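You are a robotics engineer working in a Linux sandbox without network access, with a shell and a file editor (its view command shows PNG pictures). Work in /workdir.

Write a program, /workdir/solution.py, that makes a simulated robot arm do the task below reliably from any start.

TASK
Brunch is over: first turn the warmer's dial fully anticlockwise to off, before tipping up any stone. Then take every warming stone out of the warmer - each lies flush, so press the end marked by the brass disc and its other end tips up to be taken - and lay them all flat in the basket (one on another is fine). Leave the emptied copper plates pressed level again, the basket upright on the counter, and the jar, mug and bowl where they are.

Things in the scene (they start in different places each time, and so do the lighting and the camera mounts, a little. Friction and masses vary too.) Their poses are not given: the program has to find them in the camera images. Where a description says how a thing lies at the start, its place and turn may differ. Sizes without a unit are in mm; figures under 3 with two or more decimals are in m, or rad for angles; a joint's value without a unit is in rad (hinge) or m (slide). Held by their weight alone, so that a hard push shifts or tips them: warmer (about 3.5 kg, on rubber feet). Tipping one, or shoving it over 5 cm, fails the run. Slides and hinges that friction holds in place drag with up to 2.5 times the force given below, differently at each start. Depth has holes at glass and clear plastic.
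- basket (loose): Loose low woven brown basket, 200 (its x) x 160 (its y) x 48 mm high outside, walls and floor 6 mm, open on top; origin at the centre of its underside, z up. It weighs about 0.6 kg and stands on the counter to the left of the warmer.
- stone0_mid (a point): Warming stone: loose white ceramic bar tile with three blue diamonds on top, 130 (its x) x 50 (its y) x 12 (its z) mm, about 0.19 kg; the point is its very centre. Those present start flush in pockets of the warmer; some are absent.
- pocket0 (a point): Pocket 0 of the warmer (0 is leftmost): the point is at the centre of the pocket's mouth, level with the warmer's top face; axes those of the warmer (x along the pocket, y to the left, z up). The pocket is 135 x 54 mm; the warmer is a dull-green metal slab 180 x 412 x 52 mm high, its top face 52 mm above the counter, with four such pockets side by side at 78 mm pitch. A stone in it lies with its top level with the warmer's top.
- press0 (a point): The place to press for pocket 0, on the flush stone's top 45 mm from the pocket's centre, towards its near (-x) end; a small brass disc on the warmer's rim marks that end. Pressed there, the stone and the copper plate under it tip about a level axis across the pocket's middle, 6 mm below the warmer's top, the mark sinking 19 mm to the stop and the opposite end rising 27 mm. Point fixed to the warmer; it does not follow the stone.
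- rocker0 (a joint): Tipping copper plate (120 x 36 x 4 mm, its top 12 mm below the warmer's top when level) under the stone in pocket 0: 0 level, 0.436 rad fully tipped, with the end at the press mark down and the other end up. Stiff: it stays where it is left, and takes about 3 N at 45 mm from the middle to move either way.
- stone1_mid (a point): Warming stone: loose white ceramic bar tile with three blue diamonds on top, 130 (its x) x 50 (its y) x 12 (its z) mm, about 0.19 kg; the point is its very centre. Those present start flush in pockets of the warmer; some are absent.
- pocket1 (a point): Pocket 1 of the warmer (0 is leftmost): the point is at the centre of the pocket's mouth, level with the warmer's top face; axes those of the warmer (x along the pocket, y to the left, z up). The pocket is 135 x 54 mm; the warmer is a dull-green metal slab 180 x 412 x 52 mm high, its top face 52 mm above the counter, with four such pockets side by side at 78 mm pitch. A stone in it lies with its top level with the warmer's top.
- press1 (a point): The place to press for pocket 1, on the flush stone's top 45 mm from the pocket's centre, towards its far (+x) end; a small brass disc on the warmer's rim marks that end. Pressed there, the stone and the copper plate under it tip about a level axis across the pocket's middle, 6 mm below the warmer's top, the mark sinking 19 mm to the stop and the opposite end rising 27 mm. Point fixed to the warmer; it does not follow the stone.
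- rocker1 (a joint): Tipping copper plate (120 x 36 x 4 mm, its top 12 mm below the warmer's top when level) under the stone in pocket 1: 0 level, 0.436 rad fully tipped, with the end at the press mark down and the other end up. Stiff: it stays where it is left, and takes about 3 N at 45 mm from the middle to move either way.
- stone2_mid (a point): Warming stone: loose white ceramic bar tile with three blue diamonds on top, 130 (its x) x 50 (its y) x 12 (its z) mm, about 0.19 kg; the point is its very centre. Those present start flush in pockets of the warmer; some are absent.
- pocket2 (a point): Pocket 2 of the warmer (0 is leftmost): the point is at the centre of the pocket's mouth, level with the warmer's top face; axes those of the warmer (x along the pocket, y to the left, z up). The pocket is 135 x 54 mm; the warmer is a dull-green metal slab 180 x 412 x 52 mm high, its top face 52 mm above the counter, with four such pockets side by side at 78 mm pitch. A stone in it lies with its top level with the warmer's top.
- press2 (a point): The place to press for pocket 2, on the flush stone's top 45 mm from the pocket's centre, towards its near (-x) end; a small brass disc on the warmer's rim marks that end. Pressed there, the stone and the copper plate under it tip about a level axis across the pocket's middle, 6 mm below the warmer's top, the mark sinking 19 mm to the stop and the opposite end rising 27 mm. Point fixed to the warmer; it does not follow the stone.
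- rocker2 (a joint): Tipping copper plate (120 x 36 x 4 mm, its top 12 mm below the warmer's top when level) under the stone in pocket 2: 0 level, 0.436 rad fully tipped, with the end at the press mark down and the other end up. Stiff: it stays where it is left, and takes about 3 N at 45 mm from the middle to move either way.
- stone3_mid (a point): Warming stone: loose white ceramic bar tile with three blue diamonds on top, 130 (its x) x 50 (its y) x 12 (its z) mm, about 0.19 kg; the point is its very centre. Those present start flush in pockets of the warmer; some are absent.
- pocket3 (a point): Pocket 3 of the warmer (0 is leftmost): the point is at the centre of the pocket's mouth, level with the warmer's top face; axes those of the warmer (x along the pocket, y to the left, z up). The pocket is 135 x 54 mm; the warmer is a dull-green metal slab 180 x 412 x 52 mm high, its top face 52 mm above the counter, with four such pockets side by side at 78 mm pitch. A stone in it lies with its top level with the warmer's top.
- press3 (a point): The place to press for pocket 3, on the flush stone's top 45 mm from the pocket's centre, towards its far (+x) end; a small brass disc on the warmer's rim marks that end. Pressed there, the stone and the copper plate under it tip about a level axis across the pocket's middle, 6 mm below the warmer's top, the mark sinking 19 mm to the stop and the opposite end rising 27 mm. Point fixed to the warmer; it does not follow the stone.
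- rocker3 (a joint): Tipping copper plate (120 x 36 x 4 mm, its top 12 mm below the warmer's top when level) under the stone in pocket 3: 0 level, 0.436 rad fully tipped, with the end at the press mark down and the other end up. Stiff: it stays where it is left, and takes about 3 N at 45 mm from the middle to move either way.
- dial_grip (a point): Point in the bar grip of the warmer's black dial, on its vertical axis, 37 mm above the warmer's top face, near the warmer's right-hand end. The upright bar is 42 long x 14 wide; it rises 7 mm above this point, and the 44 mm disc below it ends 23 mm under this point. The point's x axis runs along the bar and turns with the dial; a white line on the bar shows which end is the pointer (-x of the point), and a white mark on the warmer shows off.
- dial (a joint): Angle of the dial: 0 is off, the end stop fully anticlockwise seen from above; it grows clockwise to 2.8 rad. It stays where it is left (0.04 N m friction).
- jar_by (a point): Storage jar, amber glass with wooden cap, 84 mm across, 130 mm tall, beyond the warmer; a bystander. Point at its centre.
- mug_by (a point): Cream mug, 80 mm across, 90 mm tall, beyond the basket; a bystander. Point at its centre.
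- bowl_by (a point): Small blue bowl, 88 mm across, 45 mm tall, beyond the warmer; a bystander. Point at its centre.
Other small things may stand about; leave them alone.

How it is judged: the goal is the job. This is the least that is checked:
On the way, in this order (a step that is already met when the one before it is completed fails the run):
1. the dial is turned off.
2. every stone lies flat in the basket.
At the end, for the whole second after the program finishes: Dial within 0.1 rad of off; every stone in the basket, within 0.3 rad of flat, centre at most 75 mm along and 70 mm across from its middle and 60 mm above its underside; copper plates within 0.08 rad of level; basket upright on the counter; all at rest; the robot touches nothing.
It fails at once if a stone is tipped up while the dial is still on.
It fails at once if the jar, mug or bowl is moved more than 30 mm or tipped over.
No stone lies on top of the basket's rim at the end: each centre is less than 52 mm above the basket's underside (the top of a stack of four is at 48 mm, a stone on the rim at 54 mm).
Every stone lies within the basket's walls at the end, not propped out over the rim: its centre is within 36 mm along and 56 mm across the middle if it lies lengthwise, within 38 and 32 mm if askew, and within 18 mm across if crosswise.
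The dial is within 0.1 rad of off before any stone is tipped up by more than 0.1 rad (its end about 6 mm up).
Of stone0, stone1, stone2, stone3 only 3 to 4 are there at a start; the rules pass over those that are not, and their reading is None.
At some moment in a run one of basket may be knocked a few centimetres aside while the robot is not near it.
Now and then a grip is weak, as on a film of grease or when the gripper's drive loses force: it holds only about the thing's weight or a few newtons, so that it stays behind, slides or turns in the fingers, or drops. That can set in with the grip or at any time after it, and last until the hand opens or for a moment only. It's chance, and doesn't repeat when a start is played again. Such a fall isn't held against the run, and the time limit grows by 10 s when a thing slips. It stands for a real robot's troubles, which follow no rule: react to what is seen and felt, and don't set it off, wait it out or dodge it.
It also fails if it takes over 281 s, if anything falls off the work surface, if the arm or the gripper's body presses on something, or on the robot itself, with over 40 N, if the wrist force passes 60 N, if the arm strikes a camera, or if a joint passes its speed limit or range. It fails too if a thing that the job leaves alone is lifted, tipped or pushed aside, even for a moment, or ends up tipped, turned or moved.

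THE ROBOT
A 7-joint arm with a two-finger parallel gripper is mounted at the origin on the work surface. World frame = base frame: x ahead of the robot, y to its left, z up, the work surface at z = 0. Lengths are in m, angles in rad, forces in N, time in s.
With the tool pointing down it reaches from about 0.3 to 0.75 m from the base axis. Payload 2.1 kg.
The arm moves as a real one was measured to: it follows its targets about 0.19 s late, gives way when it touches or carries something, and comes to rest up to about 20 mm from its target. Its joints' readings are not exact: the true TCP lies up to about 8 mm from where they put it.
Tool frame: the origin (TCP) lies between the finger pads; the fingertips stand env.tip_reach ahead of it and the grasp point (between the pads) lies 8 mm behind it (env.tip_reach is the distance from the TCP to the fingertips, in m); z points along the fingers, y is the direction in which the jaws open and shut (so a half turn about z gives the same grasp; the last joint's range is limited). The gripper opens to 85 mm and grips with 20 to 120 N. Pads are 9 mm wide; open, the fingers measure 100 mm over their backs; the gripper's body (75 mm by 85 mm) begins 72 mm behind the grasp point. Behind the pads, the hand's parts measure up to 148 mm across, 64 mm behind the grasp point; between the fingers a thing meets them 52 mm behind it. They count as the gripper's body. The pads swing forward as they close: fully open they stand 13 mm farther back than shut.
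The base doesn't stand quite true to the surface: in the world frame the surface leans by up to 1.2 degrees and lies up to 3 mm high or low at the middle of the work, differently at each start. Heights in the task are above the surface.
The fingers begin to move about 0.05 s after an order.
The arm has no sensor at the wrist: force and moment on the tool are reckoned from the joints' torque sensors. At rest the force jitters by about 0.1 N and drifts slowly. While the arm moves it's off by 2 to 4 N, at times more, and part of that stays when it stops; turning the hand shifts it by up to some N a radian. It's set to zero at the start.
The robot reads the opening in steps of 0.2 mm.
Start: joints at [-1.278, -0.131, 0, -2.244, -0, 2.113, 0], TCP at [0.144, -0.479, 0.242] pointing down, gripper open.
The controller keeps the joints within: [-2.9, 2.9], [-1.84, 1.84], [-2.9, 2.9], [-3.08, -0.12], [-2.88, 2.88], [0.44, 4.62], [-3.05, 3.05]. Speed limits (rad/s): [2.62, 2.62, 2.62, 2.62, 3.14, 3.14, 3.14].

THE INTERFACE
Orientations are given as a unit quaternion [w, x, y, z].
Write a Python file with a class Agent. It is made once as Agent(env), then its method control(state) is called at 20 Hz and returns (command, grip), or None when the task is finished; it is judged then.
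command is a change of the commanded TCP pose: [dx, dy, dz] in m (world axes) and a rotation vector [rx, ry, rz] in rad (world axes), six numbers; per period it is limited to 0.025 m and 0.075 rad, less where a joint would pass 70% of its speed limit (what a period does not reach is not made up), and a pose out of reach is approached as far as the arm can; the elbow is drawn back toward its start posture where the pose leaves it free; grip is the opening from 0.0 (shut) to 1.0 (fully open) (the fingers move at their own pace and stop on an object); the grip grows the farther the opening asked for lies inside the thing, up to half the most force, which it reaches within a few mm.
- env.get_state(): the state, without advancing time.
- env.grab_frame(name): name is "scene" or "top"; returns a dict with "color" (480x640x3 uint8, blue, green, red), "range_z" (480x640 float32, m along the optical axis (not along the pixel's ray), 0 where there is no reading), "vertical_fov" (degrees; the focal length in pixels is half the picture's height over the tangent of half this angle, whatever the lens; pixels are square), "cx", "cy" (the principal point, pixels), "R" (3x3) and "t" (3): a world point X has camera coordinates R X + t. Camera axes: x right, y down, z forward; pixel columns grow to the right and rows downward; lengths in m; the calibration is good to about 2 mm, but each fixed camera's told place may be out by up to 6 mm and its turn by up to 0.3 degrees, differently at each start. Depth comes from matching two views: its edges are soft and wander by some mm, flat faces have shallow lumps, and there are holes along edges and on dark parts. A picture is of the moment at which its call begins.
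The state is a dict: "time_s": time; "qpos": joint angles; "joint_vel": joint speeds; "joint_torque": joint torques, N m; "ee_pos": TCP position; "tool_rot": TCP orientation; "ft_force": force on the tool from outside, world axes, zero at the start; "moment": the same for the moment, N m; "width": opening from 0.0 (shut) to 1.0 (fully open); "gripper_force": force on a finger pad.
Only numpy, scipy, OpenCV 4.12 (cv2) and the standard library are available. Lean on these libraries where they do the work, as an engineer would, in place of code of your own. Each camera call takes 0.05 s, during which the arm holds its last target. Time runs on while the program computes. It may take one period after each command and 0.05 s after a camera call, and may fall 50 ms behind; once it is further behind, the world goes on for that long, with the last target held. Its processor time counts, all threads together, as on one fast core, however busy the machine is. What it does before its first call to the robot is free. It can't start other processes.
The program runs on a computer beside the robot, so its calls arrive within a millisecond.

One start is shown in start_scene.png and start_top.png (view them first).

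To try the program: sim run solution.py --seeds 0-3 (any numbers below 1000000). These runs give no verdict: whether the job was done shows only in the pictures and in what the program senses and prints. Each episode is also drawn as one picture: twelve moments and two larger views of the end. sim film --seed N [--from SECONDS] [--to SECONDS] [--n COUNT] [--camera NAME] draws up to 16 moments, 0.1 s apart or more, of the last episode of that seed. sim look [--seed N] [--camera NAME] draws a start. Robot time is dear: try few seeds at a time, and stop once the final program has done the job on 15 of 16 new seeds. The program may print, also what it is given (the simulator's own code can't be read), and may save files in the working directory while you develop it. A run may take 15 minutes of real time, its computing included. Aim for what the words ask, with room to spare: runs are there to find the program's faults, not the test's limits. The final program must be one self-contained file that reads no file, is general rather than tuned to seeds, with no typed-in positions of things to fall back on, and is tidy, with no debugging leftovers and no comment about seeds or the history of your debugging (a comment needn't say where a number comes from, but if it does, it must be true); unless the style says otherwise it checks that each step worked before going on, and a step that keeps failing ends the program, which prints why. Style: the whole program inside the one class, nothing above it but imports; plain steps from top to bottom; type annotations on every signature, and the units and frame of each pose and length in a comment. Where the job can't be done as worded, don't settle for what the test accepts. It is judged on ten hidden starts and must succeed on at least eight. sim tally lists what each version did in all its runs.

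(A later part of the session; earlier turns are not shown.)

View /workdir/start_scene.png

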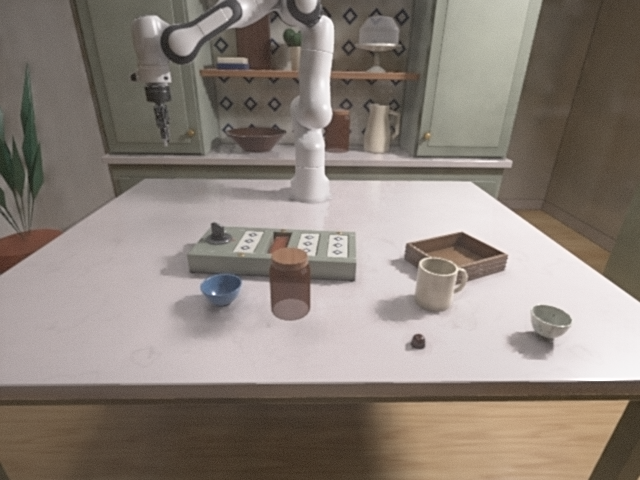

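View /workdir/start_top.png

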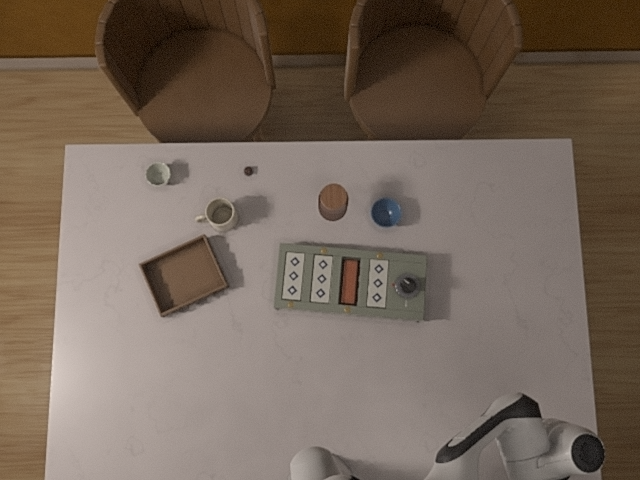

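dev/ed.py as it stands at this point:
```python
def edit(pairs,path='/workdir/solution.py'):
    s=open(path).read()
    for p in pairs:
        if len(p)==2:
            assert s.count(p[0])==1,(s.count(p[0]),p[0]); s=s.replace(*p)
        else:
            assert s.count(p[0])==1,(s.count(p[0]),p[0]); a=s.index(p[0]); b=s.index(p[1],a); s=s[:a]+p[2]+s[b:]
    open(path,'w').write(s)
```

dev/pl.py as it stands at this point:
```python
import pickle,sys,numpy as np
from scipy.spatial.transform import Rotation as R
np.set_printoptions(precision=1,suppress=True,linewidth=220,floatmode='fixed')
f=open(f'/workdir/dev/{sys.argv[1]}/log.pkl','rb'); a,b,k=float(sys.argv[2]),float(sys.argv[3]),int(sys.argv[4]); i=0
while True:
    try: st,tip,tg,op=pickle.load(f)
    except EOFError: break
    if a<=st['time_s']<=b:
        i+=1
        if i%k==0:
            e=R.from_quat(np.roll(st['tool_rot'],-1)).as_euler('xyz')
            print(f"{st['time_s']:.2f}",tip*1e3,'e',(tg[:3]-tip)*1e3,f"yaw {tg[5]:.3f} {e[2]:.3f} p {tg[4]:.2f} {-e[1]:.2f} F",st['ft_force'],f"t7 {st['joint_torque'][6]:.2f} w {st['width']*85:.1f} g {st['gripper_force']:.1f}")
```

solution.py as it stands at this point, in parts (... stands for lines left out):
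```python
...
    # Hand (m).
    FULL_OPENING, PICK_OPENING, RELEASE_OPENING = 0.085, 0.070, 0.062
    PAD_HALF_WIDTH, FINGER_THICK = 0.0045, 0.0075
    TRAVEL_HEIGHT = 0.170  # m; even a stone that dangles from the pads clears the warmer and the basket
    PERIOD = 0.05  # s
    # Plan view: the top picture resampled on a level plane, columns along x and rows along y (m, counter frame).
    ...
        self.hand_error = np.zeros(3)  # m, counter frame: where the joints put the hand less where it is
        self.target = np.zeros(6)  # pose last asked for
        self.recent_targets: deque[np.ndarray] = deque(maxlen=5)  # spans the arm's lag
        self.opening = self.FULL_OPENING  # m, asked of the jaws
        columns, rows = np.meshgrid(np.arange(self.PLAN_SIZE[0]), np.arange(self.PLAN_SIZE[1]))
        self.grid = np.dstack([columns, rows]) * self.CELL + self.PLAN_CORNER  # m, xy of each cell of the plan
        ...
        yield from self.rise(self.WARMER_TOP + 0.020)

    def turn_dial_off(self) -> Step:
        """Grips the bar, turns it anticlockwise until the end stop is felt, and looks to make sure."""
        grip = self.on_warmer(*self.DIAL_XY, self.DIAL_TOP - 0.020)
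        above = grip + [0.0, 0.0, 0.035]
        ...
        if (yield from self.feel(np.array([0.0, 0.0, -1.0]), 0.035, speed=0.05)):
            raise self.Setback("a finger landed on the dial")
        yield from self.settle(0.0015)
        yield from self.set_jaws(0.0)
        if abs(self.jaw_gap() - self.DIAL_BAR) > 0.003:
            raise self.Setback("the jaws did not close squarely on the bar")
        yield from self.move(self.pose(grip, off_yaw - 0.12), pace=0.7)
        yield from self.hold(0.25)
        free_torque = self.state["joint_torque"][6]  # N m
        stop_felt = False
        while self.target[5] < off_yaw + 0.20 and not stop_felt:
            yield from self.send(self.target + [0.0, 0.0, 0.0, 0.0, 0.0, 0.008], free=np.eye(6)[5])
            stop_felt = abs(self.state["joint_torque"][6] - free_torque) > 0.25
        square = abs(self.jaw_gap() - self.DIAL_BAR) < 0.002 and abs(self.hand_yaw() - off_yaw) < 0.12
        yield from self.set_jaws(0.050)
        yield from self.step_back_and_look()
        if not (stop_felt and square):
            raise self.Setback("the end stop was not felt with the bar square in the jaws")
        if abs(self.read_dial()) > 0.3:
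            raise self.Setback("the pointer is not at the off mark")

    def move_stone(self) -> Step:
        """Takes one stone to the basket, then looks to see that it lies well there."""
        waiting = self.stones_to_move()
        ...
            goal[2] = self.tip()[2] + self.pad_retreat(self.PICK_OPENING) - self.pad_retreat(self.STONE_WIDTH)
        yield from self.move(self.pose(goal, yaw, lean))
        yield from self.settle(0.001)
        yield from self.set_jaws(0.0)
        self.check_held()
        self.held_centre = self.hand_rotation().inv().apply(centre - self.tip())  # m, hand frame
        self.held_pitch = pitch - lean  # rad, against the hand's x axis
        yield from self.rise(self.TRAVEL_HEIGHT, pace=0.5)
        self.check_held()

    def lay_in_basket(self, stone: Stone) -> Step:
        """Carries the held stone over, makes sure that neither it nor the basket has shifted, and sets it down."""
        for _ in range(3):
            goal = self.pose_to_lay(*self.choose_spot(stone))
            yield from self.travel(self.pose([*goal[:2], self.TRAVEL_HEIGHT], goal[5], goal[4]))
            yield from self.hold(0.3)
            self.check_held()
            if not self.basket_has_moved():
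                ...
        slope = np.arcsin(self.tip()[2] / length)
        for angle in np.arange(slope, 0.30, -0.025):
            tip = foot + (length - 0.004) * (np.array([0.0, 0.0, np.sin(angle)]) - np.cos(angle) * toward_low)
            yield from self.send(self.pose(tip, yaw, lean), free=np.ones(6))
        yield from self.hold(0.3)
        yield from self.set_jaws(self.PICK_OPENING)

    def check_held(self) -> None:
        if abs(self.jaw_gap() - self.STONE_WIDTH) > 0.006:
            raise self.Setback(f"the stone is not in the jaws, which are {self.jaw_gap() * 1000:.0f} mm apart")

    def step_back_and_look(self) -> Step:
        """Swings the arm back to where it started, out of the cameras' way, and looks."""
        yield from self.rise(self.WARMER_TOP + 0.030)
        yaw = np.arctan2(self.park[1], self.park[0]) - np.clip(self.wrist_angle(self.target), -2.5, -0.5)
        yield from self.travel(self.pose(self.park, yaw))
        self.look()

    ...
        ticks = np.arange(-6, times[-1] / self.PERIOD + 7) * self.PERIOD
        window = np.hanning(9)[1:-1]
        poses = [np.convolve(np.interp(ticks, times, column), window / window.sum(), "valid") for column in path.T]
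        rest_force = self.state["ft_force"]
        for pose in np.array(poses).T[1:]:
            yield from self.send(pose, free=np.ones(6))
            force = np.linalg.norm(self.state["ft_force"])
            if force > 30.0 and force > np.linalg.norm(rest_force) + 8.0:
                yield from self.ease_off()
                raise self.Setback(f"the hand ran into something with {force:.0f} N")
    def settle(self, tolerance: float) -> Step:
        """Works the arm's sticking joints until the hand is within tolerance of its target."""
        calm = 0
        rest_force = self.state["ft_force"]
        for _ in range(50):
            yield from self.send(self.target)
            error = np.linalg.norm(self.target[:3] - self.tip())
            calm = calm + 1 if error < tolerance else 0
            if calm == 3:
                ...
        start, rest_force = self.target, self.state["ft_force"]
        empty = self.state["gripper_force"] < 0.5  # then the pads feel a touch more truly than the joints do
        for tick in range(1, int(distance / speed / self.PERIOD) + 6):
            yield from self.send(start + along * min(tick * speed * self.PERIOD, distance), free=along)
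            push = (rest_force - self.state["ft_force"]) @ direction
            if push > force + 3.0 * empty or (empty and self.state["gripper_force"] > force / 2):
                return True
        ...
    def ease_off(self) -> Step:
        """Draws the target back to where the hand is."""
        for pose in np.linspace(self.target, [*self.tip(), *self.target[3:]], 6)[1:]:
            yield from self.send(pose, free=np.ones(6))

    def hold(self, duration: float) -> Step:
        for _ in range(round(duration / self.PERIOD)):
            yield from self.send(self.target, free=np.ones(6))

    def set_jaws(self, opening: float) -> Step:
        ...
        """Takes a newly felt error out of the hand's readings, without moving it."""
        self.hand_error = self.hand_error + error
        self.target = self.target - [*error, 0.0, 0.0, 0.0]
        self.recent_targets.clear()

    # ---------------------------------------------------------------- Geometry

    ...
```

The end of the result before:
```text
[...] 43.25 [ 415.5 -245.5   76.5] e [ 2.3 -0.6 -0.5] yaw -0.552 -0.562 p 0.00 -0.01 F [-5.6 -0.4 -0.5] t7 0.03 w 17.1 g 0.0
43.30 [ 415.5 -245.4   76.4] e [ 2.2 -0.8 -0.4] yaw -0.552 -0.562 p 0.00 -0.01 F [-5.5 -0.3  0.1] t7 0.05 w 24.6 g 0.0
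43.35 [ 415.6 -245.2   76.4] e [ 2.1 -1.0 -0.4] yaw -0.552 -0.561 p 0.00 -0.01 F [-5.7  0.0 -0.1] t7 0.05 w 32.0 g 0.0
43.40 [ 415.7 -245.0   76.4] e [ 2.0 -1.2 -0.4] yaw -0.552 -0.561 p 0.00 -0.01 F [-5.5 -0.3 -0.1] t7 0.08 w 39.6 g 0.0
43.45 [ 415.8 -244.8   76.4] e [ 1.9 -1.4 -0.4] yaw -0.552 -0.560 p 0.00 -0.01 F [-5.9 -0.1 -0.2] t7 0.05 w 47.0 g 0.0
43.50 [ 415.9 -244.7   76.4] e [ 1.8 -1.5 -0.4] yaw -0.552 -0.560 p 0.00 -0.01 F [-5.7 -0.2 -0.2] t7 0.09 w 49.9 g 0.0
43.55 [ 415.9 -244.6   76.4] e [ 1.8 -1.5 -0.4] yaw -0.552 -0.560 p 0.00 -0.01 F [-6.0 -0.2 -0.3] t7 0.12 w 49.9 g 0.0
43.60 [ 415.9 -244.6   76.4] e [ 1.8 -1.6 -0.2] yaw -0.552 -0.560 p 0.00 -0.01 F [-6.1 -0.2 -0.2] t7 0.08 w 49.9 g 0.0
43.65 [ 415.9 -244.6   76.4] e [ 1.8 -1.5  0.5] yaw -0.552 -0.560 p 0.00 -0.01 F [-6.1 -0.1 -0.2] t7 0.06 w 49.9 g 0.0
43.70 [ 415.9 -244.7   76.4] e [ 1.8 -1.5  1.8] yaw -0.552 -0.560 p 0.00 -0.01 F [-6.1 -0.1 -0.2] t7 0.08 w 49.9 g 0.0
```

```bash
cd /workdir/dev; python3 - <<'E'
from ed import edit
edit([
('''        """Grips the bar, turns it anticlockwise until the end stop is felt, and looks to make sure."""''',
 '''        """Grips the bar, turns it anticlockwise until it leans on the end stop, and looks to make sure."""'''),
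("        yield from self.set_jaws(0.0)\n        if abs(self.jaw_gap() - self.DIAL_BAR)","    def move_stone",'''        yield from self.set_jaws(0.0)
        if not self.grips(self.DIAL_BAR, 0.003):
            raise self.Setback("the jaws did not close firmly on the bar")
        yield from self.move(self.pose(grip, off_yaw + 0.12), pace=0.7)  # the pads and the wrist give by that much
        yield from self.hold(0.5)
        at_stop = self.grips(self.DIAL_BAR, 0.001) and self.hand_yaw() > off_yaw + 0.03
        yield from self.set_jaws(0.050)
        yield from self.step_back_and_look()
        if not at_stop:
            raise self.Setback("the bar did not reach the stop square in the jaws")
        if abs(self.read_dial()) > 0.25:
            raise self.Setback("the pointer is not at the off mark")

'''),
("    def check_held(self)","    def step_back_and_look",'''    def check_held(self) -> None:
        if abs(self.jaw_gap() + self.PAD_GIVE - self.STONE_WIDTH) > 0.006:
            raise self.Setback(f"the stone is not in the jaws, which are {self.jaw_gap() * 1000:.0f} mm apart")

    def grips(self, width: float, tolerance: float) -> bool:
        """Whether the jaws squeeze firmly on something of that width."""
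        return abs(self.jaw_gap() + self.PAD_GIVE - width) < tolerance and self.state["gripper_force"] > 20.0

'''),
("    TRAVEL_HEIGHT = 0.170","    PAD_GIVE = 0.0028  # the jaws read this much less than the width of what they squeeze\n    TRAVEL_HEIGHT = 0.170"),
("        self.opening = self.FULL_OPENING  # m","        self.trim = np.zeros(6)  # m and rad, counter axes: commanded on top of the target, to overcome sticking\n        self.opening = self.FULL_OPENING  # m"),
("    def send(","    def move(",'''    def send(self, pose: np.ndarray, trim: np.ndarray | float = 0.0) -> Step:
        """One period's command: on to a new target pose, with a change of trim."""
        turn, last_turn = self.rotation(pose), self.rotation(self.target)
        tip_offset = [0.0, 0.0, self.env.tip_reach]  # m, hand frame
        shift = pose[:3] - turn.apply(tip_offset) - self.target[:3] + last_turn.apply(tip_offset)
        command = np.concatenate([shift, (turn * last_turn.inv()).as_rotvec()]) + trim
        self.trim = self.trim + trim
        self.target = pose
        self.recent_targets.append(pose)
        yield self.level.apply(command.reshape(2, 3)).ravel(), self.opening / self.FULL_OPENING

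    def feedback(self) -> np.ndarray:
        """The change of trim that draws the hand toward where, given its lag, it should be by now."""
        due = self.recent_targets[0]
        if np.linalg.norm(self.target[:3] - due[:3]) > 0.015 or np.abs(self.target[3:] - due[3:]).max() > 0.03:
            return np.zeros(6)
        error = np.concatenate([due[:3] - self.tip(), (self.rotation(due) * self.hand_rotation().inv()).as_rotvec()])
        return np.clip(error, -0.008, 0.008) * [0.2, 0.2, 0.2, 0.1, 0.1, 0.1]

'''),
('''        rest_force = self.state["ft_force"]
        for pose in np.array(poses).T[1:]:
            yield from self.send(pose, free=np.ones(6))
''','''        rest_force = self.state["ft_force"]
        fade = 0.25 if np.linalg.norm(steps[:, :3], axis=1).sum() > 0.030 else 0.0  # a trim suits one spot only
        for pose in np.array(poses).T[1:]:
            yield from self.send(pose, -fade * self.trim)
'''),
("            yield from self.send(self.target)\n","            yield from self.send(self.target, self.feedback())\n"),
("            yield from self.send(start + along * min(tick * speed * self.PERIOD, distance), free=along)\n",
"            trim = self.feedback()\n            yield from self.send(start + along * min(tick * speed * self.PERIOD, distance), trim - along * (along @ trim))\n"),
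("lean), free=np.ones(6))","lean))"),
("self.send(pose, free=np.ones(6))","self.send(pose)"),
("self.send(self.target, free=np.ones(6))","self.send(self.target)"),
("        self.recent_targets.clear()\n","        self.recent_targets.extend([self.target] * 5)\n"),
])
E
cd ..; time sim run dev/wrap.py --seeds 0
```

```text
seed 0: ran (143.24 s, 0.44 s of it while the program computed)
  peaks (forces smoothed over 0.04 s; joint_speed as a share of its limit): {'wrist_N': 18.29, 'joint_speed': 0.66}
  printed:
    /workdir/dev/r202126
       0.0 LOOK 1 w [ 0.486 -0.107 -0.455] b [0.517 0.388 1.605] dial 1.86
       5.7 hand_error [0.    0.    3.355]
      10.4 hand_error [-3.912  1.916  3.355]
      14.8 hand_error [-6.487 -3.341  3.355]
      20.4 jaws 0.0 0.011 59.6 tip [ 0.417 -0.247  0.077] shift [ 1.71  -2.065  0.326] q7 1.75 1.78
      23.9 jaws 0.05 0.0499 0.0 tip [ 0.42  -0.249  0.077] shift [-4.719  2.297 -1.707] q7 -0.25 -0.2
      25.8 LOOK 2 w [ 0.486 -0.106 -0.457] b [0.517 0.388 1.605] dial 0.08
      31.1 slope -0.0009669941376387806
      34.1 press 0 -0.045 20.5
      40.8 jaws 0.0 0.0461 62.4 tip [0.579 0.025 0.051] shift [0.827 1.322 1.84 ] q7 0.7 0.5
      43.7 held pitch 0.029 gap 0.0461 F 62.4
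      48.4 jaws 0.062 0.0621 0.0 tip [0.513 0.359 0.007] shift [ 3.821  1.897 -0.554] q7 1.83 2.15
      52.4 LOOK 5 w [ 0.486 -0.106 -0.455] b [0.53  0.348 1.608] dial 0.08
             stone None in [0.011 0.01 ] [ 0.011 -0.035  0.016 -0.016] True
      58.6 press 1 0.045 19.4
      64.7 jaws 0.0 0.0465 62.9 tip [ 0.497 -0.02   0.052] shift [-1.328 -0.157  0.809] q7 0.29 0.41
      67.7 held pitch -0.098 gap 0.0465 F 62.9
      71.1 jaws 0.062 0.0621 0.0 tip [0.52  0.379 0.016] shift [ 3.518  3.171 -5.776] q7 2.37 2.16
      75.0 LOOK 8 w [ 0.486 -0.106 -0.455] b [0.529 0.348 1.607] dial 0.08
             stone None in [-0.003  0.014] [ 0.023 -0.069  0.019 -0.075] True
      80.0 press 2 -0.045 22.4
      86.6 jaws 0.0 0.0463 61.6 tip [ 0.51  -0.114  0.051] shift [0.413 0.058 1.763] q7 0.34 0.23
      89.7 held pitch 0.004 gap 0.0463 F 61.7
      94.3 jaws 0.062 0.0621 0.0 tip [0.52  0.323 0.031] shift [ 2.508  1.028 -3.835] q7 1.8 2.09
      98.0 LOOK 11 w [ 0.486 -0.106 -0.456] b [0.53  0.348 1.608] dial 0.08
             stone None in [0.007 0.014] [ 0.035 -0.001  0.006 -0.047] True
     103.9 press 3 0.045 19.4
     110.0 jaws 0.0 0.0465 62.5 tip [ 0.428 -0.16   0.052] shift [-0.226 -0.749  1.037] q7 0.05 0.1
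     113.3 held pitch -0.082 gap 0.0465 F 62.4
     117.8 jaws 0.062 0.0621 0.0 tip [0.517 0.374 0.042] shift [ 1.67   1.161 -1.155] q7 2.34 2.16
     121.6 LOOK 14 w [ 0.486 -0.106 -0.455] b [0.53  0.348 1.606] dial 0.08
             stone None in [-0.008  0.018] [ 0.047 -0.035  0.005 -0.115] True
     127.4 press 0 0.045 12.4
     131.3 press 1 -0.045 12.9
     135.6 press 2 0.045 12.2
     139.5 press 3 -0.045 12.7
     141.5 LOOK 15 w [ 0.486 -0.106 -0.458] b [0.53  0.348 1.604] dial 0.08
             stone None in [-0.008  0.018] [ 0.047 -0.032  0.012 -0.125] True
    Done at 142 s
seed 0 drawn, picture: /workdir/pics/film_11_0.png
1 run

real	3m17.212s
user	0m0.039s
sys	0m0.004s
```

View /workdir/pics/film_11_0.png

```bash
cd /workdir/dev; python3 -c "
import cv2,numpy as np
cv2.imwrite('a.png',np.vstack([np.hstack([cv2.imread(f'r202126/{i:02d}.jpg')[150:520,60:860] for i in p]) for p in((5,8),(11,15))]))"; python3 pl.py r202126 30.5 50 3
```

View /workdir/dev/a.png

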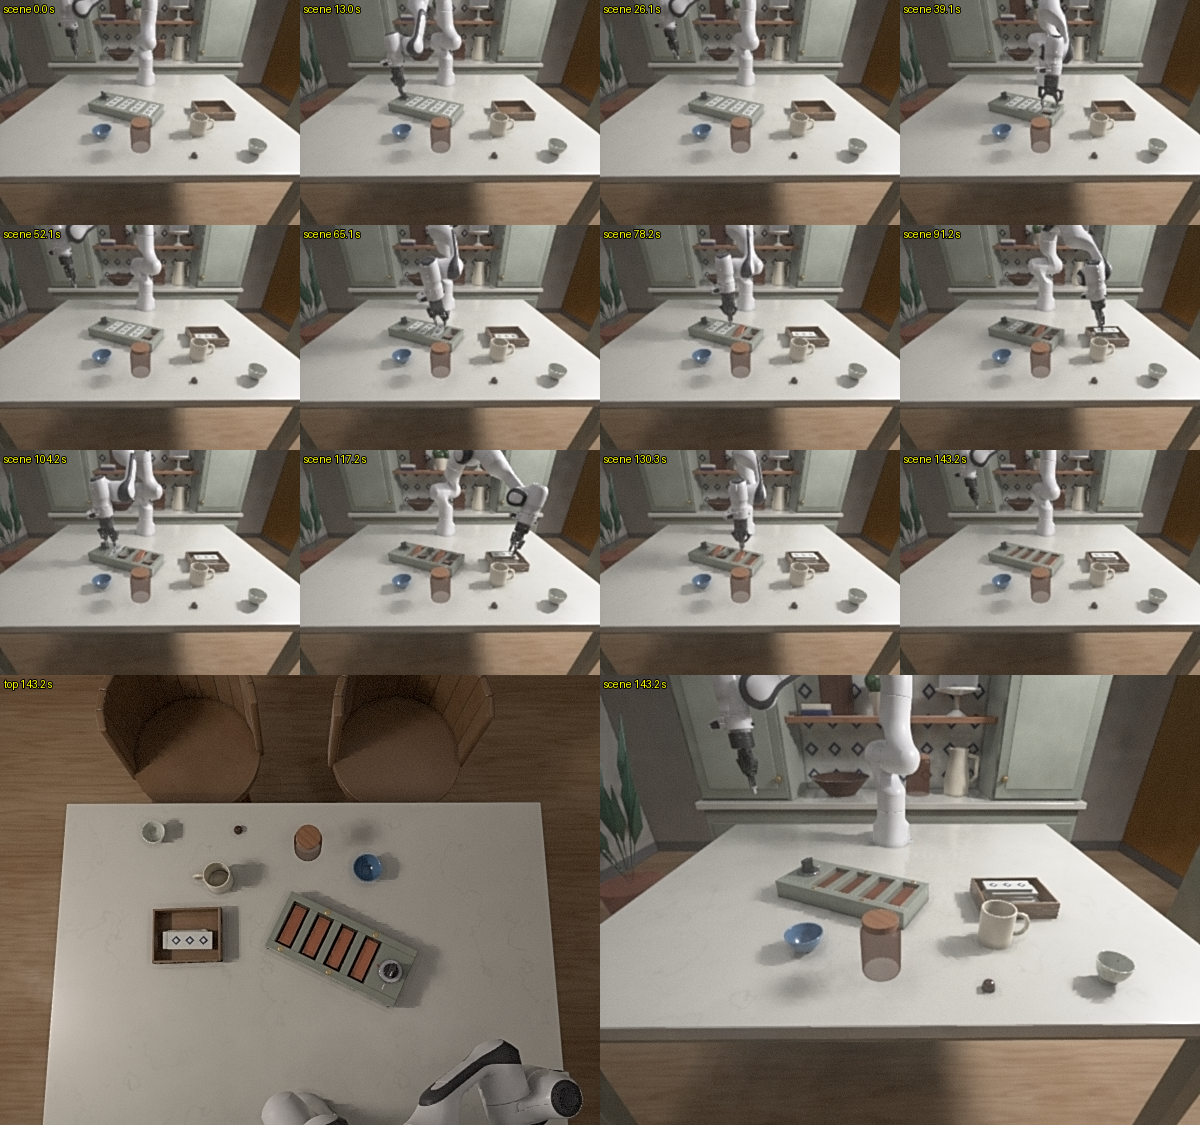

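```text
30.60 [537.3   1.9  51.7] e [ 2.4  0.6 -7.3] yaw -0.457 -0.458 p 0.00 -0.02 F [-7.8 -1.2  6.9] t7 0.56 w 0.0 g 3.5
30.75 [537.3   2.0  51.6] e [2.4 0.5 5.3] yaw -0.457 -0.458 p 0.00 -0.02 F [-9.2 -1.0  8.3] t7 0.54 w 0.0 g 3.7
30.90 [537.6   2.0  52.1] e [ 2.1  0.5 19.0] yaw -0.457 -0.458 p 0.00 -0.02 F [-6.4 -1.0  0.6] t7 0.50 w 0.0 g 0.0
31.05 [540.9   1.8  56.9] e [-1.2  0.8 15.5] yaw -0.457 -0.457 p 0.00 -0.01 F [-6.6 -1.4 -0.9] t7 0.49 w 0.0 g 0.0
31.20 [542.6   1.1  64.1] e [-6.8 11.1 16.7] yaw -0.457 -0.457 p 0.00 0.00 F [-6.2 -0.8 -0.6] t7 0.20 w 0.0 g 0.0
31.35 [539.6   1.6  68.8] e [-18.0  44.5  11.4] yaw -0.457 -0.459 p 0.00 -0.01 F [-5.7 -2.5 -0.9] t7 0.17 w 0.0 g 0.0
31.50 [535.4  17.9  74.3] e [-18.9  39.4 -12.4] yaw -0.457 -0.451 p 0.00 -0.02 F [-6.6 -3.3  0.8] t7 0.63 w 0.0 g 0.0
31.65 [523.7  45.8  69.6] e [ -7.2  11.5 -11.9] yaw -0.457 -0.439 p 0.00 -0.04 F [-6.9 -0.4  0.8] t7 0.53 w 0.0 g 0.0
31.80 [513.7  56.1  60.9] e [ 2.8  1.3 -3.2] yaw -0.457 -0.435 p 0.00 -0.05 F [-7.1 -0.9  0.6] t7 0.55 w 0.0 g 0.0
31.95 [511.5  55.0  58.2] e [ 5.0  2.4 -0.5] yaw -0.457 -0.438 p 0.00 -0.05 F [-6.3 -1.2  0.5] t7 0.56 w 0.0 g 0.0
32.10 [512.7  54.1  58.4] e [ 3.8  3.3 -0.7] yaw -0.457 -0.442 p 0.00 -0.04 F [-6.3 -1.0  0.5] t7 0.60 w 0.0 g 0.0
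32.25 [513.7  55.0  58.4] e [ 2.8  2.4 -0.8] yaw -0.457 -0.446 p 0.00 -0.04 F [-6.8 -1.4  0.5] t7 0.60 w 0.0 g 0.0
32.40 [514.4  57.4  57.9] e [ 2.1 -0.0 -0.2] yaw -0.457 -0.450 p 0.00 -0.04 F [-6.9 -0.8  0.5] t7 0.59 w 0.0 g 0.0
32.55 [515.0  59.3  57.2] e [ 1.5 -2.0 -4.7] yaw -0.457 -0.453 p 0.00 -0.03 F [-7.0 -1.6 -0.0] t7 0.56 w 0.0 g 0.0
32.70 [516.1  59.7  55.4] e [ 0.4 -2.3 -8.2] yaw -0.457 -0.455 p 0.00 -0.03 F [-7.0 -1.5  0.9] t7 0.54 w 0.0 g 0.0
32.85 [517.1  58.7  51.0] e [-0.6 -1.4 -9.1] yaw -0.457 -0.458 p 0.00 -0.03 F [-9.2 -0.7  5.3] t7 0.63 w -0.0 g 2.2
33.00 [518.0  58.5  48.9] e [ -1.5  -1.1 -12.2] yaw -0.457 -0.459 p 0.00 -0.03 F [-9.8 -0.6  6.3] t7 0.63 w -0.0 g 2.3
33.15 [518.4  58.5  46.5] e [ -1.9  -1.2 -15.1] yaw -0.457 -0.459 p 0.00 -0.02 F [-10.0  -0.4   6.3] t7 0.61 w -0.0 g 2.5
33.30 [518.5  58.5  41.9] e [ -2.0  -1.2 -15.7] yaw -0.457 -0.459 p 0.00 -0.02 F [-8.8 -0.3  5.9] t7 0.58 w -0.0 g 2.5
33.45 [519.1  58.3  36.4] e [ -2.6  -0.9 -15.5] yaw -0.457 -0.460 p 0.00 -0.02 F [-7.9 -0.1  5.6] t7 0.58 w -0.0 g 2.4
33.60 [519.2  58.0  31.2] e [ -2.7  -0.7 -13.3] yaw -0.457 -0.460 p 0.00 -0.02 F [-11.2   0.4  14.4] t7 0.60 w -0.0 g 8.2
33.75 [518.7  58.8  30.9] e [-2.2 -1.4  1.6] yaw -0.457 -0.459 p 0.00 -0.02 F [-10.2   0.3  11.0] t7 0.25 w -0.0 g 5.8
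33.90 [518.6  58.8  31.5] e [-2.1 -1.4 32.3] yaw -0.457 -0.459 p 0.00 -0.02 F [-7.7 -0.0  2.5] t7 -0.05 w -0.0 g 1.4
34.05 [516.8  56.8  38.1] e [-0.3  0.6 38.6] yaw -0.457 -0.462 p 0.00 -0.03 F [-6.9 -0.8 -2.3] t7 -0.14 w 0.0 g 0.0
34.20 [518.1  54.9  57.9] e [ 2.1  0.8 19.0] yaw -0.457 -0.464 p 0.01 -0.03 F [-6.7 -1.0 -0.7] t7 -0.14 w 0.0 g 0.0
34.35 [520.4  54.3  72.5] e [ 32.4 -14.2   3.1] yaw -0.457 -0.464 p 0.12 -0.02 F [-5.5 -1.4  0.1] t7 -0.14 w 20.9 g 0.0
34.50 [532.6  48.0  77.3] e [ 47.1 -21.5  -5.5] yaw -0.457 -0.459 p 0.21 0.02 F [-7.7 -0.3  0.7] t7 0.72 w 43.2 g 0.0
34.65 [558.5  29.2  78.3] e [23.3 -3.9 -7.3] yaw -0.457 -0.454 p 0.22 0.12 F [-6.4 -0.5  0.8] t7 0.58 w 65.7 g 0.0
34.80 [567.9  20.4  71.9] e [13.9  4.9 -0.9] yaw -0.457 -0.455 p 0.22 0.15 F [-6.9 -1.8 -1.0] t7 0.55 w 70.0 g 0.0
34.95 [571.6  22.1  68.4] e [10.2  3.2  2.6] yaw -0.457 -0.454 p 0.22 0.16 F [-6.6 -1.9 -1.8] t7 0.56 w 70.0 g 0.0
35.10 [576.8  26.7  69.2] e [ 5.0 -1.4  1.8] yaw -0.457 -0.455 p 0.22 0.17 F [-6.4 -1.3 -2.0] t7 0.56 w 70.0 g 0.0
35.25 [582.5  29.5  71.3] e [-0.8 -4.2 -0.3] yaw -0.457 -0.457 p 0.22 0.17 F [-7.3 -1.4 -1.8] t7 0.56 w 70.0 g 0.0
35.40 [585.9  28.4  72.3] e [-4.1 -3.1 -1.3] yaw -0.457 -0.459 p 0.22 0.18 F [-7.1 -1.5 -2.1] t7 0.58 w 70.0 g 0.0
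35.55 [586.0  25.1  71.7] e [-4.3  0.2 -0.7] yaw -0.457 -0.462 p 0.22 0.18 F [-7.1 -1.5 -1.7] t7 0.59 w 70.0 g 0.0
35.70 [586.0  22.8  71.4] e [-4.2  2.5 -0.4] yaw -0.457 -0.464 p 0.22 0.18 F [-7.0 -1.3 -1.8] t7 0.59 w 70.0 g 0.0
35.85 [585.6  22.9  71.1] e [-3.9  2.4 -0.1] yaw -0.457 -0.464 p 0.22 0.18 F [-7.4 -1.5 -1.4] t7 0.62 w 70.0 g 0.0
36.00 [584.4  24.6  69.8] e [-2.7  0.6  1.2] yaw -0.457 -0.464 p 0.22 0.18 F [-6.9 -1.8 -0.4] t7 0.55 w 70.0 g 0.0
36.15 [583.0  26.3  68.2] e [-1.2 -1.0  2.8] yaw -0.457 -0.463 p 0.22 0.19 F [-6.3 -1.7 -0.4] t7 0.52 w 70.0 g 0.0
36.30 [582.2  26.7  67.3] e [-0.5 -1.4  3.7] yaw -0.457 -0.462 p 0.22 0.19 F [-5.9 -1.3 -0.9] t7 0.51 w 70.0 g 0.0
36.45 [582.5  25.9  67.4] e [-0.7 -0.6  3.6] yaw -0.457 -0.462 p 0.22 0.19 F [-6.4 -1.3 -1.2] t7 0.56 w 70.0 g 0.0
36.60 [583.0  24.8  68.6] e [-1.2  0.5  2.4] yaw -0.457 -0.462 p 0.22 0.19 F [-6.6 -0.8 -1.3] t7 0.56 w 70.0 g 0.0
36.75 [583.1  24.3  70.7] e [-1.4  1.0  0.3] yaw -0.457 -0.462 p 0.22 0.20 F [-7.2 -1.1 -2.1] t7 0.61 w 70.0 g 0.0
36.90 [582.4  24.7  72.3] e [-0.7  0.6 -7.3] yaw -0.457 -0.461 p 0.22 0.20 F [-6.2 -0.9 -1.5] t7 0.55 w 70.0 g 0.0
37.05 [581.0  25.2  71.4] e [  0.7   0.1 -12.4] yaw -0.457 -0.461 p 0.22 0.21 F [-5.9 -1.3 -1.8] t7 0.55 w 70.0 g 0.0
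37.20 [578.4  25.4  68.5] e [  3.3  -0.1 -15.5] yaw -0.457 -0.461 p 0.22 0.21 F [-5.9 -2.1 -0.8] t7 0.48 w 70.0 g 0.0
37.35 [576.9  25.3  65.2] e [  4.9   0.0 -14.2] yaw -0.457 -0.461 p 0.22 0.21 F [-6.3 -2.3 -0.7] t7 0.53 w 70.0 g 0.0
37.50 [576.8  25.2  60.8] e [ 5.0  0.1 -9.8] yaw -0.457 -0.461 p 0.22 0.21 F [-5.7 -2.3 -0.8] t7 0.50 w 70.0 g 0.0
37.65 [576.5  25.2  58.3] e [ 5.2  0.1 -7.3] yaw -0.457 -0.460 p 0.22 0.21 F [-6.2 -2.3 -0.9] t7 0.49 w 70.0 g 0.0
37.80 [577.1  25.3  58.2] e [ 4.7 -0.0 -7.2] yaw -0.457 -0.460 p 0.22 0.21 F [-6.5 -2.3 -0.8] t7 0.49 w 70.0 g 0.0
37.95 [577.6  25.3  58.6] e [ 4.2  0.0 -7.6] yaw -0.457 -0.460 p 0.22 0.21 F [-6.5 -2.1 -0.9] t7 0.51 w 70.0 g 0.0
38.10 [577.9  25.2  58.3] e [ 3.9  0.1 -7.2] yaw -0.457 -0.460 p 0.22 0.21 F [-6.6 -2.3 -0.8] t7 0.51 w 70.0 g 0.0
38.25 [579.1  25.2  55.5] e [ 2.6  0.0 -4.5] yaw -0.457 -0.460 p 0.22 0.21 F [-6.0 -3.0 -1.0] t7 0.46 w 70.0 g 0.0
38.40 [580.9  25.3  51.1] e [ 0.8  0.0 -0.1] yaw -0.457 -0.460 p 0.22 0.21 F [-5.9 -2.2 -0.8] t7 0.51 w 70.0 g 0.0
38.55 [582.6  25.4  47.6] e [-0.8 -0.1  3.4] yaw -0.457 -0.460 p 0.22 0.21 F [-5.9 -1.5 -1.4] t7 0.54 w 70.0 g 0.0
38.70 [583.8  25.4  46.8] e [-2.0 -0.1  4.2] yaw -0.457 -0.459 p 0.22 0.21 F [-6.2 -1.4 -1.8] t7 0.54 w 70.0 g 0.0
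38.85 [584.9  25.5  47.6] e [-3.1 -0.2  3.4] yaw -0.457 -0.459 p 0.22 0.21 F [-6.3 -1.7 -2.2] t7 0.53 w 70.0 g 0.0
39.00 [585.3  25.5  47.9] e [-3.5 -0.2  3.1] yaw -0.457 -0.459 p 0.22 0.21 F [-6.3 -1.4 -2.2] t7 0.53 w 70.0 g 0.0
39.15 [585.3  25.5  48.0] e [-3.5 -0.2  3.0] yaw -0.457 -0.459 p 0.22 0.21 F [-6.3 -1.0 -2.3] t7 0.55 w 70.0 g 0.0
39.30 [585.6  25.5  48.6] e [-3.8 -0.2  2.4] yaw -0.457 -0.459 p 0.22 0.21 F [-6.4 -1.4 -2.5] t7 0.53 w 70.0 g 0.0
39.45 [586.5  25.6  50.4] e [-4.7 -0.3  0.6] yaw -0.457 -0.459 p 0.22 0.22 F [-6.3 -1.4 -2.3] t7 0.51 w 70.0 g 0.0
39.60 [586.8  25.7  52.1] e [-5.0 -0.4 -1.1] yaw -0.457 -0.459 p 0.22 0.22 F [-6.1 -0.7 -2.4] t7 0.56 w 70.0 g 0.0
39.75 [584.7  25.5  52.5] e [-3.0 -0.2 -1.5] yaw -0.457 -0.459 p 0.22 0.22 F [-5.8 -0.7 -1.8] t7 0.54 w 70.0 g 0.0
39.90 [581.6  25.2  51.8] e [ 0.1  0.1 -0.8] yaw -0.457 -0.459 p 0.22 0.22 F [-5.7 -0.3 -1.6] t7 0.55 w 70.0 g 0.0
40.05 [579.6  25.1  51.1] e [ 2.2  0.2 -0.1] yaw -0.457 -0.459 p 0.22 0.21 F [-5.7 -0.4 -2.1] t7 0.56 w 70.0 g 0.0
40.20 [579.2  25.0  50.9] e [2.6 0.2 0.1] yaw -0.457 -0.459 p 0.22 0.21 F [-5.6 -0.5 -2.1] t7 0.56 w 70.0 g 0.0
40.35 [579.2  25.1  50.9] e [2.6 0.2 0.1] yaw -0.457 -0.458 p 0.22 0.21 F [-5.6 -0.7 -2.2] t7 0.53 w 70.0 g 0.0
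40.50 [579.2  25.0  50.9] e [2.6 0.2 0.1] yaw -0.457 -0.459 p 0.22 0.21 F [-5.8 -0.5 -2.3] t7 0.53 w 64.0 g 0.0
40.65 [580.0  26.1  52.5] e [ 1.7 -0.8 -1.5] yaw -0.457 -0.457 p 0.22 0.21 F [-6.6  0.1 -2.2] t7 0.58 w 46.1 g 62.4
40.80 [579.9  26.3  52.7] e [ 1.8 -1.0 -0.4] yaw -0.457 -0.457 p 0.22 0.21 F [-6.6 -0.1 -3.2] t7 0.59 w 46.1 g 62.4
40.95 [579.8  26.0  52.6] e [ 1.9 -0.7 11.1] yaw -0.457 -0.460 p 0.22 0.21 F [-6.8  0.2 -3.1] t7 -0.21 w 46.1 g 62.4
41.10 [579.7  25.3  52.9] e [ 2.1 -0.0 29.4] yaw -0.457 -0.466 p 0.22 0.20 F [-5.9  1.3 -4.2] t7 -0.13 w 46.1 g 62.4
41.25 [580.1  24.5  59.2] e [ 1.7  0.8 41.8] yaw -0.457 -0.466 p 0.22 0.19 F [-5.9  0.0 -5.5] t7 -0.14 w 46.1 g 62.3
41.40 [581.3  22.2  75.5] e [ 0.4  3.1 44.3] yaw -0.457 -0.466 p 0.22 0.19 F [-6.4 -1.0 -4.6] t7 -0.13 w 46.1 g 62.3
41.55 [581.9  20.5  96.1] e [-0.2  4.8 42.4] yaw -0.457 -0.466 p 0.22 0.19 F [-7.0  0.1 -4.3] t7 -0.08 w 46.1 g 62.4
41.70 [581.7  20.4 116.3] e [ 0.0  4.9 40.7] yaw -0.457 -0.466 p 0.22 0.19 F [-6.9 -0.4 -4.1] t7 -0.13 w 46.1 g 62.4
41.85 [581.3  20.8 135.2] e [ 0.5  4.5 33.5] yaw -0.457 -0.466 p 0.22 0.19 F [-6.8 -1.4 -4.8] t7 -0.16 w 46.1 g 62.4
42.00 [581.1  20.9 151.8] e [ 0.6  4.4 18.2] yaw -0.457 -0.466 p 0.22 0.19 F [-6.2 -1.6 -3.5] t7 -0.18 w 46.1 g 62.4
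42.15 [580.5  20.8 160.5] e [ 1.9 13.7  9.5] yaw -0.487 -0.466 p 0.21 0.19 F [-6.3 -1.4 -4.5] t7 -0.13 w 46.1 g 62.4
42.30 [578.6  22.9 160.9] e [ 5.8 51.3  9.1] yaw -0.614 -0.468 p 0.15 0.18 F [-6.1 -3.4 -5.1] t7 0.80 w 46.1 g 62.4
42.45 [574.1  39.8 162.3] e [ 9.2 83.7  7.7] yaw -0.771 -0.538 p 0.09 0.15 F [-6.6 -3.6 -3.5] t7 0.74 w 46.1 g 62.4
42.60 [572.7  83.4 166.0] e [ 5.4 89.9  4.0] yaw -0.929 -0.667 p 0.03 0.10 F [-4.7 -2.0 -3.4] t7 0.53 w 46.1 g 62.4
42.75 [570.5 138.3 167.3] e [-2.0 84.8  2.7] yaw -1.086 -0.813 p -0.04 0.04 F [-3.6 -0.3 -1.5] t7 0.44 w 46.1 g 62.4
42.90 [565.3 190.1 165.7] e [-10.6  82.2   4.3] yaw -1.244 -0.967 p -0.10 -0.02 F [-2.5  0.7 -2.8] t7 0.46 w 46.1 g 62.4
43.05 [556.4 238.5 163.6] e [-19.8  82.1   6.4] yaw -1.400 -1.125 p -0.16 -0.09 F [-0.6 -0.2 -1.3] t7 0.39 w 46.1 g 62.4
43.20 [540.4 285.8 163.1] e [-19.2  69.4   6.9] yaw -1.515 -1.281 p -0.21 -0.15 F [-0.4  0.6 -2.1] t7 0.45 w 46.1 g 62.4
43.35 [526.5 331.7 164.9] e [-8.5 30.0  5.1] yaw -1.536 -1.415 p -0.22 -0.20 F [ 0.3  2.3 -1.2] t7 0.31 w 46.1 g 62.4
43.50 [515.7 356.4 163.0] e [2.3 5.3 7.0] yaw -1.536 -1.483 p -0.22 -0.23 F [ 0.6  1.6 -0.7] t7 0.29 w 46.1 g 62.4
43.65 [514.3 358.3 161.2] e [3.8 3.4 8.8] yaw -1.536 -1.507 p -0.22 -0.23 F [ 0.8 -0.1 -0.4] t7 0.38 w 46.1 g 62.4
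44.00 [516.6 354.9 161.0] e [1.4 6.8 1.9] yaw -1.536 -1.518 p -0.22 -0.23 F [ 0.9  0.2 -0.8] t7 0.42 w 46.1 g 62.4
44.15 [516.6 354.8 160.1] e [  1.5   6.9 -27.6] yaw -1.536 -1.520 p -0.22 -0.23 F [ 1.3  0.3 -0.5] t7 0.24 w 46.1 g 62.4
44.30 [515.7 353.1 149.1] e [  2.4   8.6 -54.1] yaw -1.536 -1.529 p -0.22 -0.23 F [1.1 0.1 0.9] t7 -0.19 w 46.1 g 62.3
44.45 [513.8 351.4 118.8] e [  4.2  10.2 -61.3] yaw -1.536 -1.541 p -0.22 -0.23 F [ 1.6 -0.1 -0.1] t7 -0.35 w 46.1 g 62.4
44.60 [511.9 350.3  78.4] e [  6.2  11.4 -50.3] yaw -1.536 -1.545 p -0.22 -0.23 F [ 1.6 -0.8  0.8] t7 -0.34 w 46.1 g 62.4
44.75 [511.0 348.9  39.8] e [  7.1  12.8 -18.4] yaw -1.536 -1.546 p -0.22 -0.23 F [ 1.1 -0.1 -2.4] t7 -0.33 w 46.1 g 62.4
44.90 [509.4 347.0  15.0] e [ 8.6 14.7  6.5] yaw -1.536 -1.547 p -0.22 -0.23 F [ 2.3 -0.4 -1.7] t7 -0.26 w 46.1 g 62.4
45.05 [511.0 348.5  11.7] e [ 7.0 13.1  9.8] yaw -1.536 -1.546 p -0.22 -0.23 F [ 1.8 -1.6 -2.3] t7 -0.29 w 46.1 g 62.3
45.20 [519.8 355.2  19.6] e [-1.7  6.5  1.8] yaw -1.536 -1.541 p -0.22 -0.24 F [ 1.7 -0.9 -1.5] t7 -0.12 w 46.1 g 62.3
45.35 [524.6 361.2  26.1] e [-6.5  0.4 -4.6] yaw -1.536 -1.535 p -0.22 -0.24 F [ 1.2 -0.6 -1.0] t7 0.02 w 46.1 g 62.4
45.50 [524.1 365.1  28.0] e [-6.0 -3.4 -6.5] yaw -1.536 -1.529 p -0.22 -0.25 F [ 1.1 -1.4 -1.0] t7 0.12 w 46.1 g 62.4
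45.65 [521.7 366.8  26.3] e [-3.7 -5.1 -4.9] yaw -1.536 -1.526 p -0.22 -0.24 F [ 1.4 -0.8 -0.6] t7 0.12 w 46.1 g 62.4
45.80 [519.5 366.1  22.9] e [-1.5 -4.5 -1.4] yaw -1.536 -1.526 p -0.22 -0.24 F [ 1.6 -0.6  0.1] t7 0.15 w 46.1 g 62.4
45.95 [516.6 364.5  19.5] e [ 1.4 -2.9  2.0] yaw -1.536 -1.528 p -0.22 -0.24 F [ 2.0  0.3 -0.7] t7 0.15 w 46.1 g 62.4
46.10 [515.2 363.7  18.3] e [ 2.9 -2.0  3.2] yaw -1.536 -1.528 p -0.22 -0.24 F [ 1.7  0.3 -0.3] t7 0.24 w 46.1 g 62.4
46.25 [515.5 363.3  18.3] e [ 2.6 -1.6  3.2] yaw -1.536 -1.529 p -0.22 -0.24 F [ 1.8  0.6 -0.4] t7 0.24 w 46.1 g 62.3
46.40 [516.5 361.8  18.2] e [ 1.6 -0.1  3.2] yaw -1.536 -1.532 p -0.22 -0.24 F [ 1.3  0.3 -0.6] t7 0.25 w 46.1 g 62.4
46.55 [517.2 360.2  18.2] e [0.8 1.5 3.2] yaw -1.536 -1.534 p -0.22 -0.24 F [ 1.2 -0.1 -1.1] t7 0.25 w 46.1 g 62.4
46.70 [517.9 360.1  19.3] e [0.1 1.5 2.2] yaw -1.536 -1.535 p -0.22 -0.24 F [ 1.3 -0.2 -1.2] t7 0.29 w 46.1 g 62.4
46.85 [518.7 361.3  20.9] e [-0.6  0.4  0.5] yaw -1.536 -1.534 p -0.22 -0.24 F [ 1.9 -0.6 -1.2] t7 0.39 w 46.1 g 62.4
47.00 [519.2 362.1  22.2] e [-1.1 -0.4 -4.5] yaw -1.536 -1.534 p -0.22 -0.24 F [ 1.7 -0.3 -1.2] t7 0.38 w 46.1 g 62.3
47.15 [519.0 362.1  22.2] e [-1.0 -0.5 -8.3] yaw -1.536 -1.535 p -0.22 -0.24 F [ 1.8 -0.1 -1.2] t7 0.41 w 46.1 g 62.3
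47.30 [518.9 362.1  22.2] e [ -0.9  -0.4 -12.0] yaw -1.536 -1.535 p -0.22 -0.24 F [ 1.6  0.0 -1.0] t7 0.42 w 46.1 g 62.4
47.45 [518.4 361.9  21.0] e [ -0.3  -0.2 -14.6] yaw -1.536 -1.536 p -0.22 -0.24 F [ 2.0 -0.0 -0.7] t7 0.40 w 46.1 g 62.3
47.60 [516.9 361.1  17.8] e [  1.1   0.5 -15.1] yaw -1.536 -1.537 p -0.22 -0.23 F [ 2.3 -0.1 -1.0] t7 0.40 w 46.1 g 62.4
47.75 [515.1 360.3  13.8] e [  3.0   1.4 -14.8] yaw -1.536 -1.539 p -0.22 -0.23 F [ 1.4 -0.4 -0.4] t7 0.34 w 46.1 g 62.4
47.90 [513.3 359.4  10.0] e [  4.7   2.2 -14.8] yaw -1.536 -1.540 p -0.22 -0.23 F [ 2.4 -0.2  0.1] t7 0.37 w 46.1 g 62.4
48.05 [513.3 359.0   7.1] e [  4.7   2.7 -13.6] yaw -1.536 -1.541 p -0.22 -0.23 F [ 0.6 -1.2  7.0] t7 0.32 w 46.1 g 63.1
48.20 [515.4 359.9   6.8] e [  2.6   1.7 -13.3] yaw -1.536 -1.542 p -0.22 -0.23 F [ 1.5 -0.8  1.8] t7 0.29 w 59.5 g 0.0
48.35 [516.9 360.8   6.5] e [  1.1   0.9 -13.1] yaw -1.536 -1.542 p -0.22 -0.23 F [ 1.1 -1.0  1.6] t7 0.26 w 62.1 g 0.0
48.50 [517.5 361.0   6.5] e [ 0.6  0.6 -5.9] yaw -1.536 -1.542 p -0.22 -0.23 F [ 1.0 -1.1  1.6] t7 0.17 w 62.1 g 0.0
48.65 [519.8 360.9   5.6] e [-1.8  0.8 25.3] yaw -1.536 -1.543 p -0.22 -0.23 F [ 1.0 -0.5  1.4] t7 -0.06 w 62.1 g 0.0
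48.80 [521.6 360.7   9.2] e [-3.6  0.9 57.0] yaw -1.536 -1.542 p -0.22 -0.24 F [ 1.3  0.0 -0.8] t7 0.06 w 62.1 g 0.2
48.95 [526.9 362.9  32.9] e [-8.8 -1.3 48.5] yaw -1.536 -1.535 p -0.22 -0.25 F [ 2.4  0.2 -0.6] t7 0.40 w 62.1 g 0.0
49.10 [528.6 364.4  65.6] e [-10.6  -2.7  16.9] yaw -1.536 -1.528 p -0.22 -0.25 F [ 1.4 -1.3  2.9] t7 0.37 w 62.1 g 0.0
49.25 [526.5 363.3  82.1] e [-8.4 -1.7 14.8] yaw -1.536 -1.524 p -0.22 -0.26 F [ 1.6 -0.0  2.5] t7 0.41 w 62.1 g 0.0
49.40 [523.3 362.1  85.0] e [-5.2 -0.4 47.0] yaw -1.536 -1.525 p -0.22 -0.26 F [ 2.6 -0.0  0.6] t7 0.43 w 62.1 g 0.0
49.55 [520.5 362.3  99.1] e [  2.7 -11.2  64.1] yaw -1.529 -1.527 p -0.22 -0.26 F [ 1.5 -0.0 -1.1] t7 0.41 w 62.1 g 0.0
49.70 [521.5 361.0 132.7] e [ 22.6 -55.8  40.5] yaw -1.497 -1.524 p -0.21 -0.26 F [1.4 1.2 1.5] t7 0.07 w 62.1 g 0.0
49.85 [531.9 337.2 163.6] e [ 33.3 -91.2  13.0] yaw -1.456 -1.519 p -0.19 -0.26 F [0.6 1.5 2.6] t7 -0.54 w 62.1 g 0.0
50.00 [553.4 281.0 174.4] e [ 26.8 -96.1   5.6] yaw -1.415 -1.496 p -0.18 -0.24 F [1.6 0.9 2.4] t7 -0.36 w 62.1 g 0.0
```

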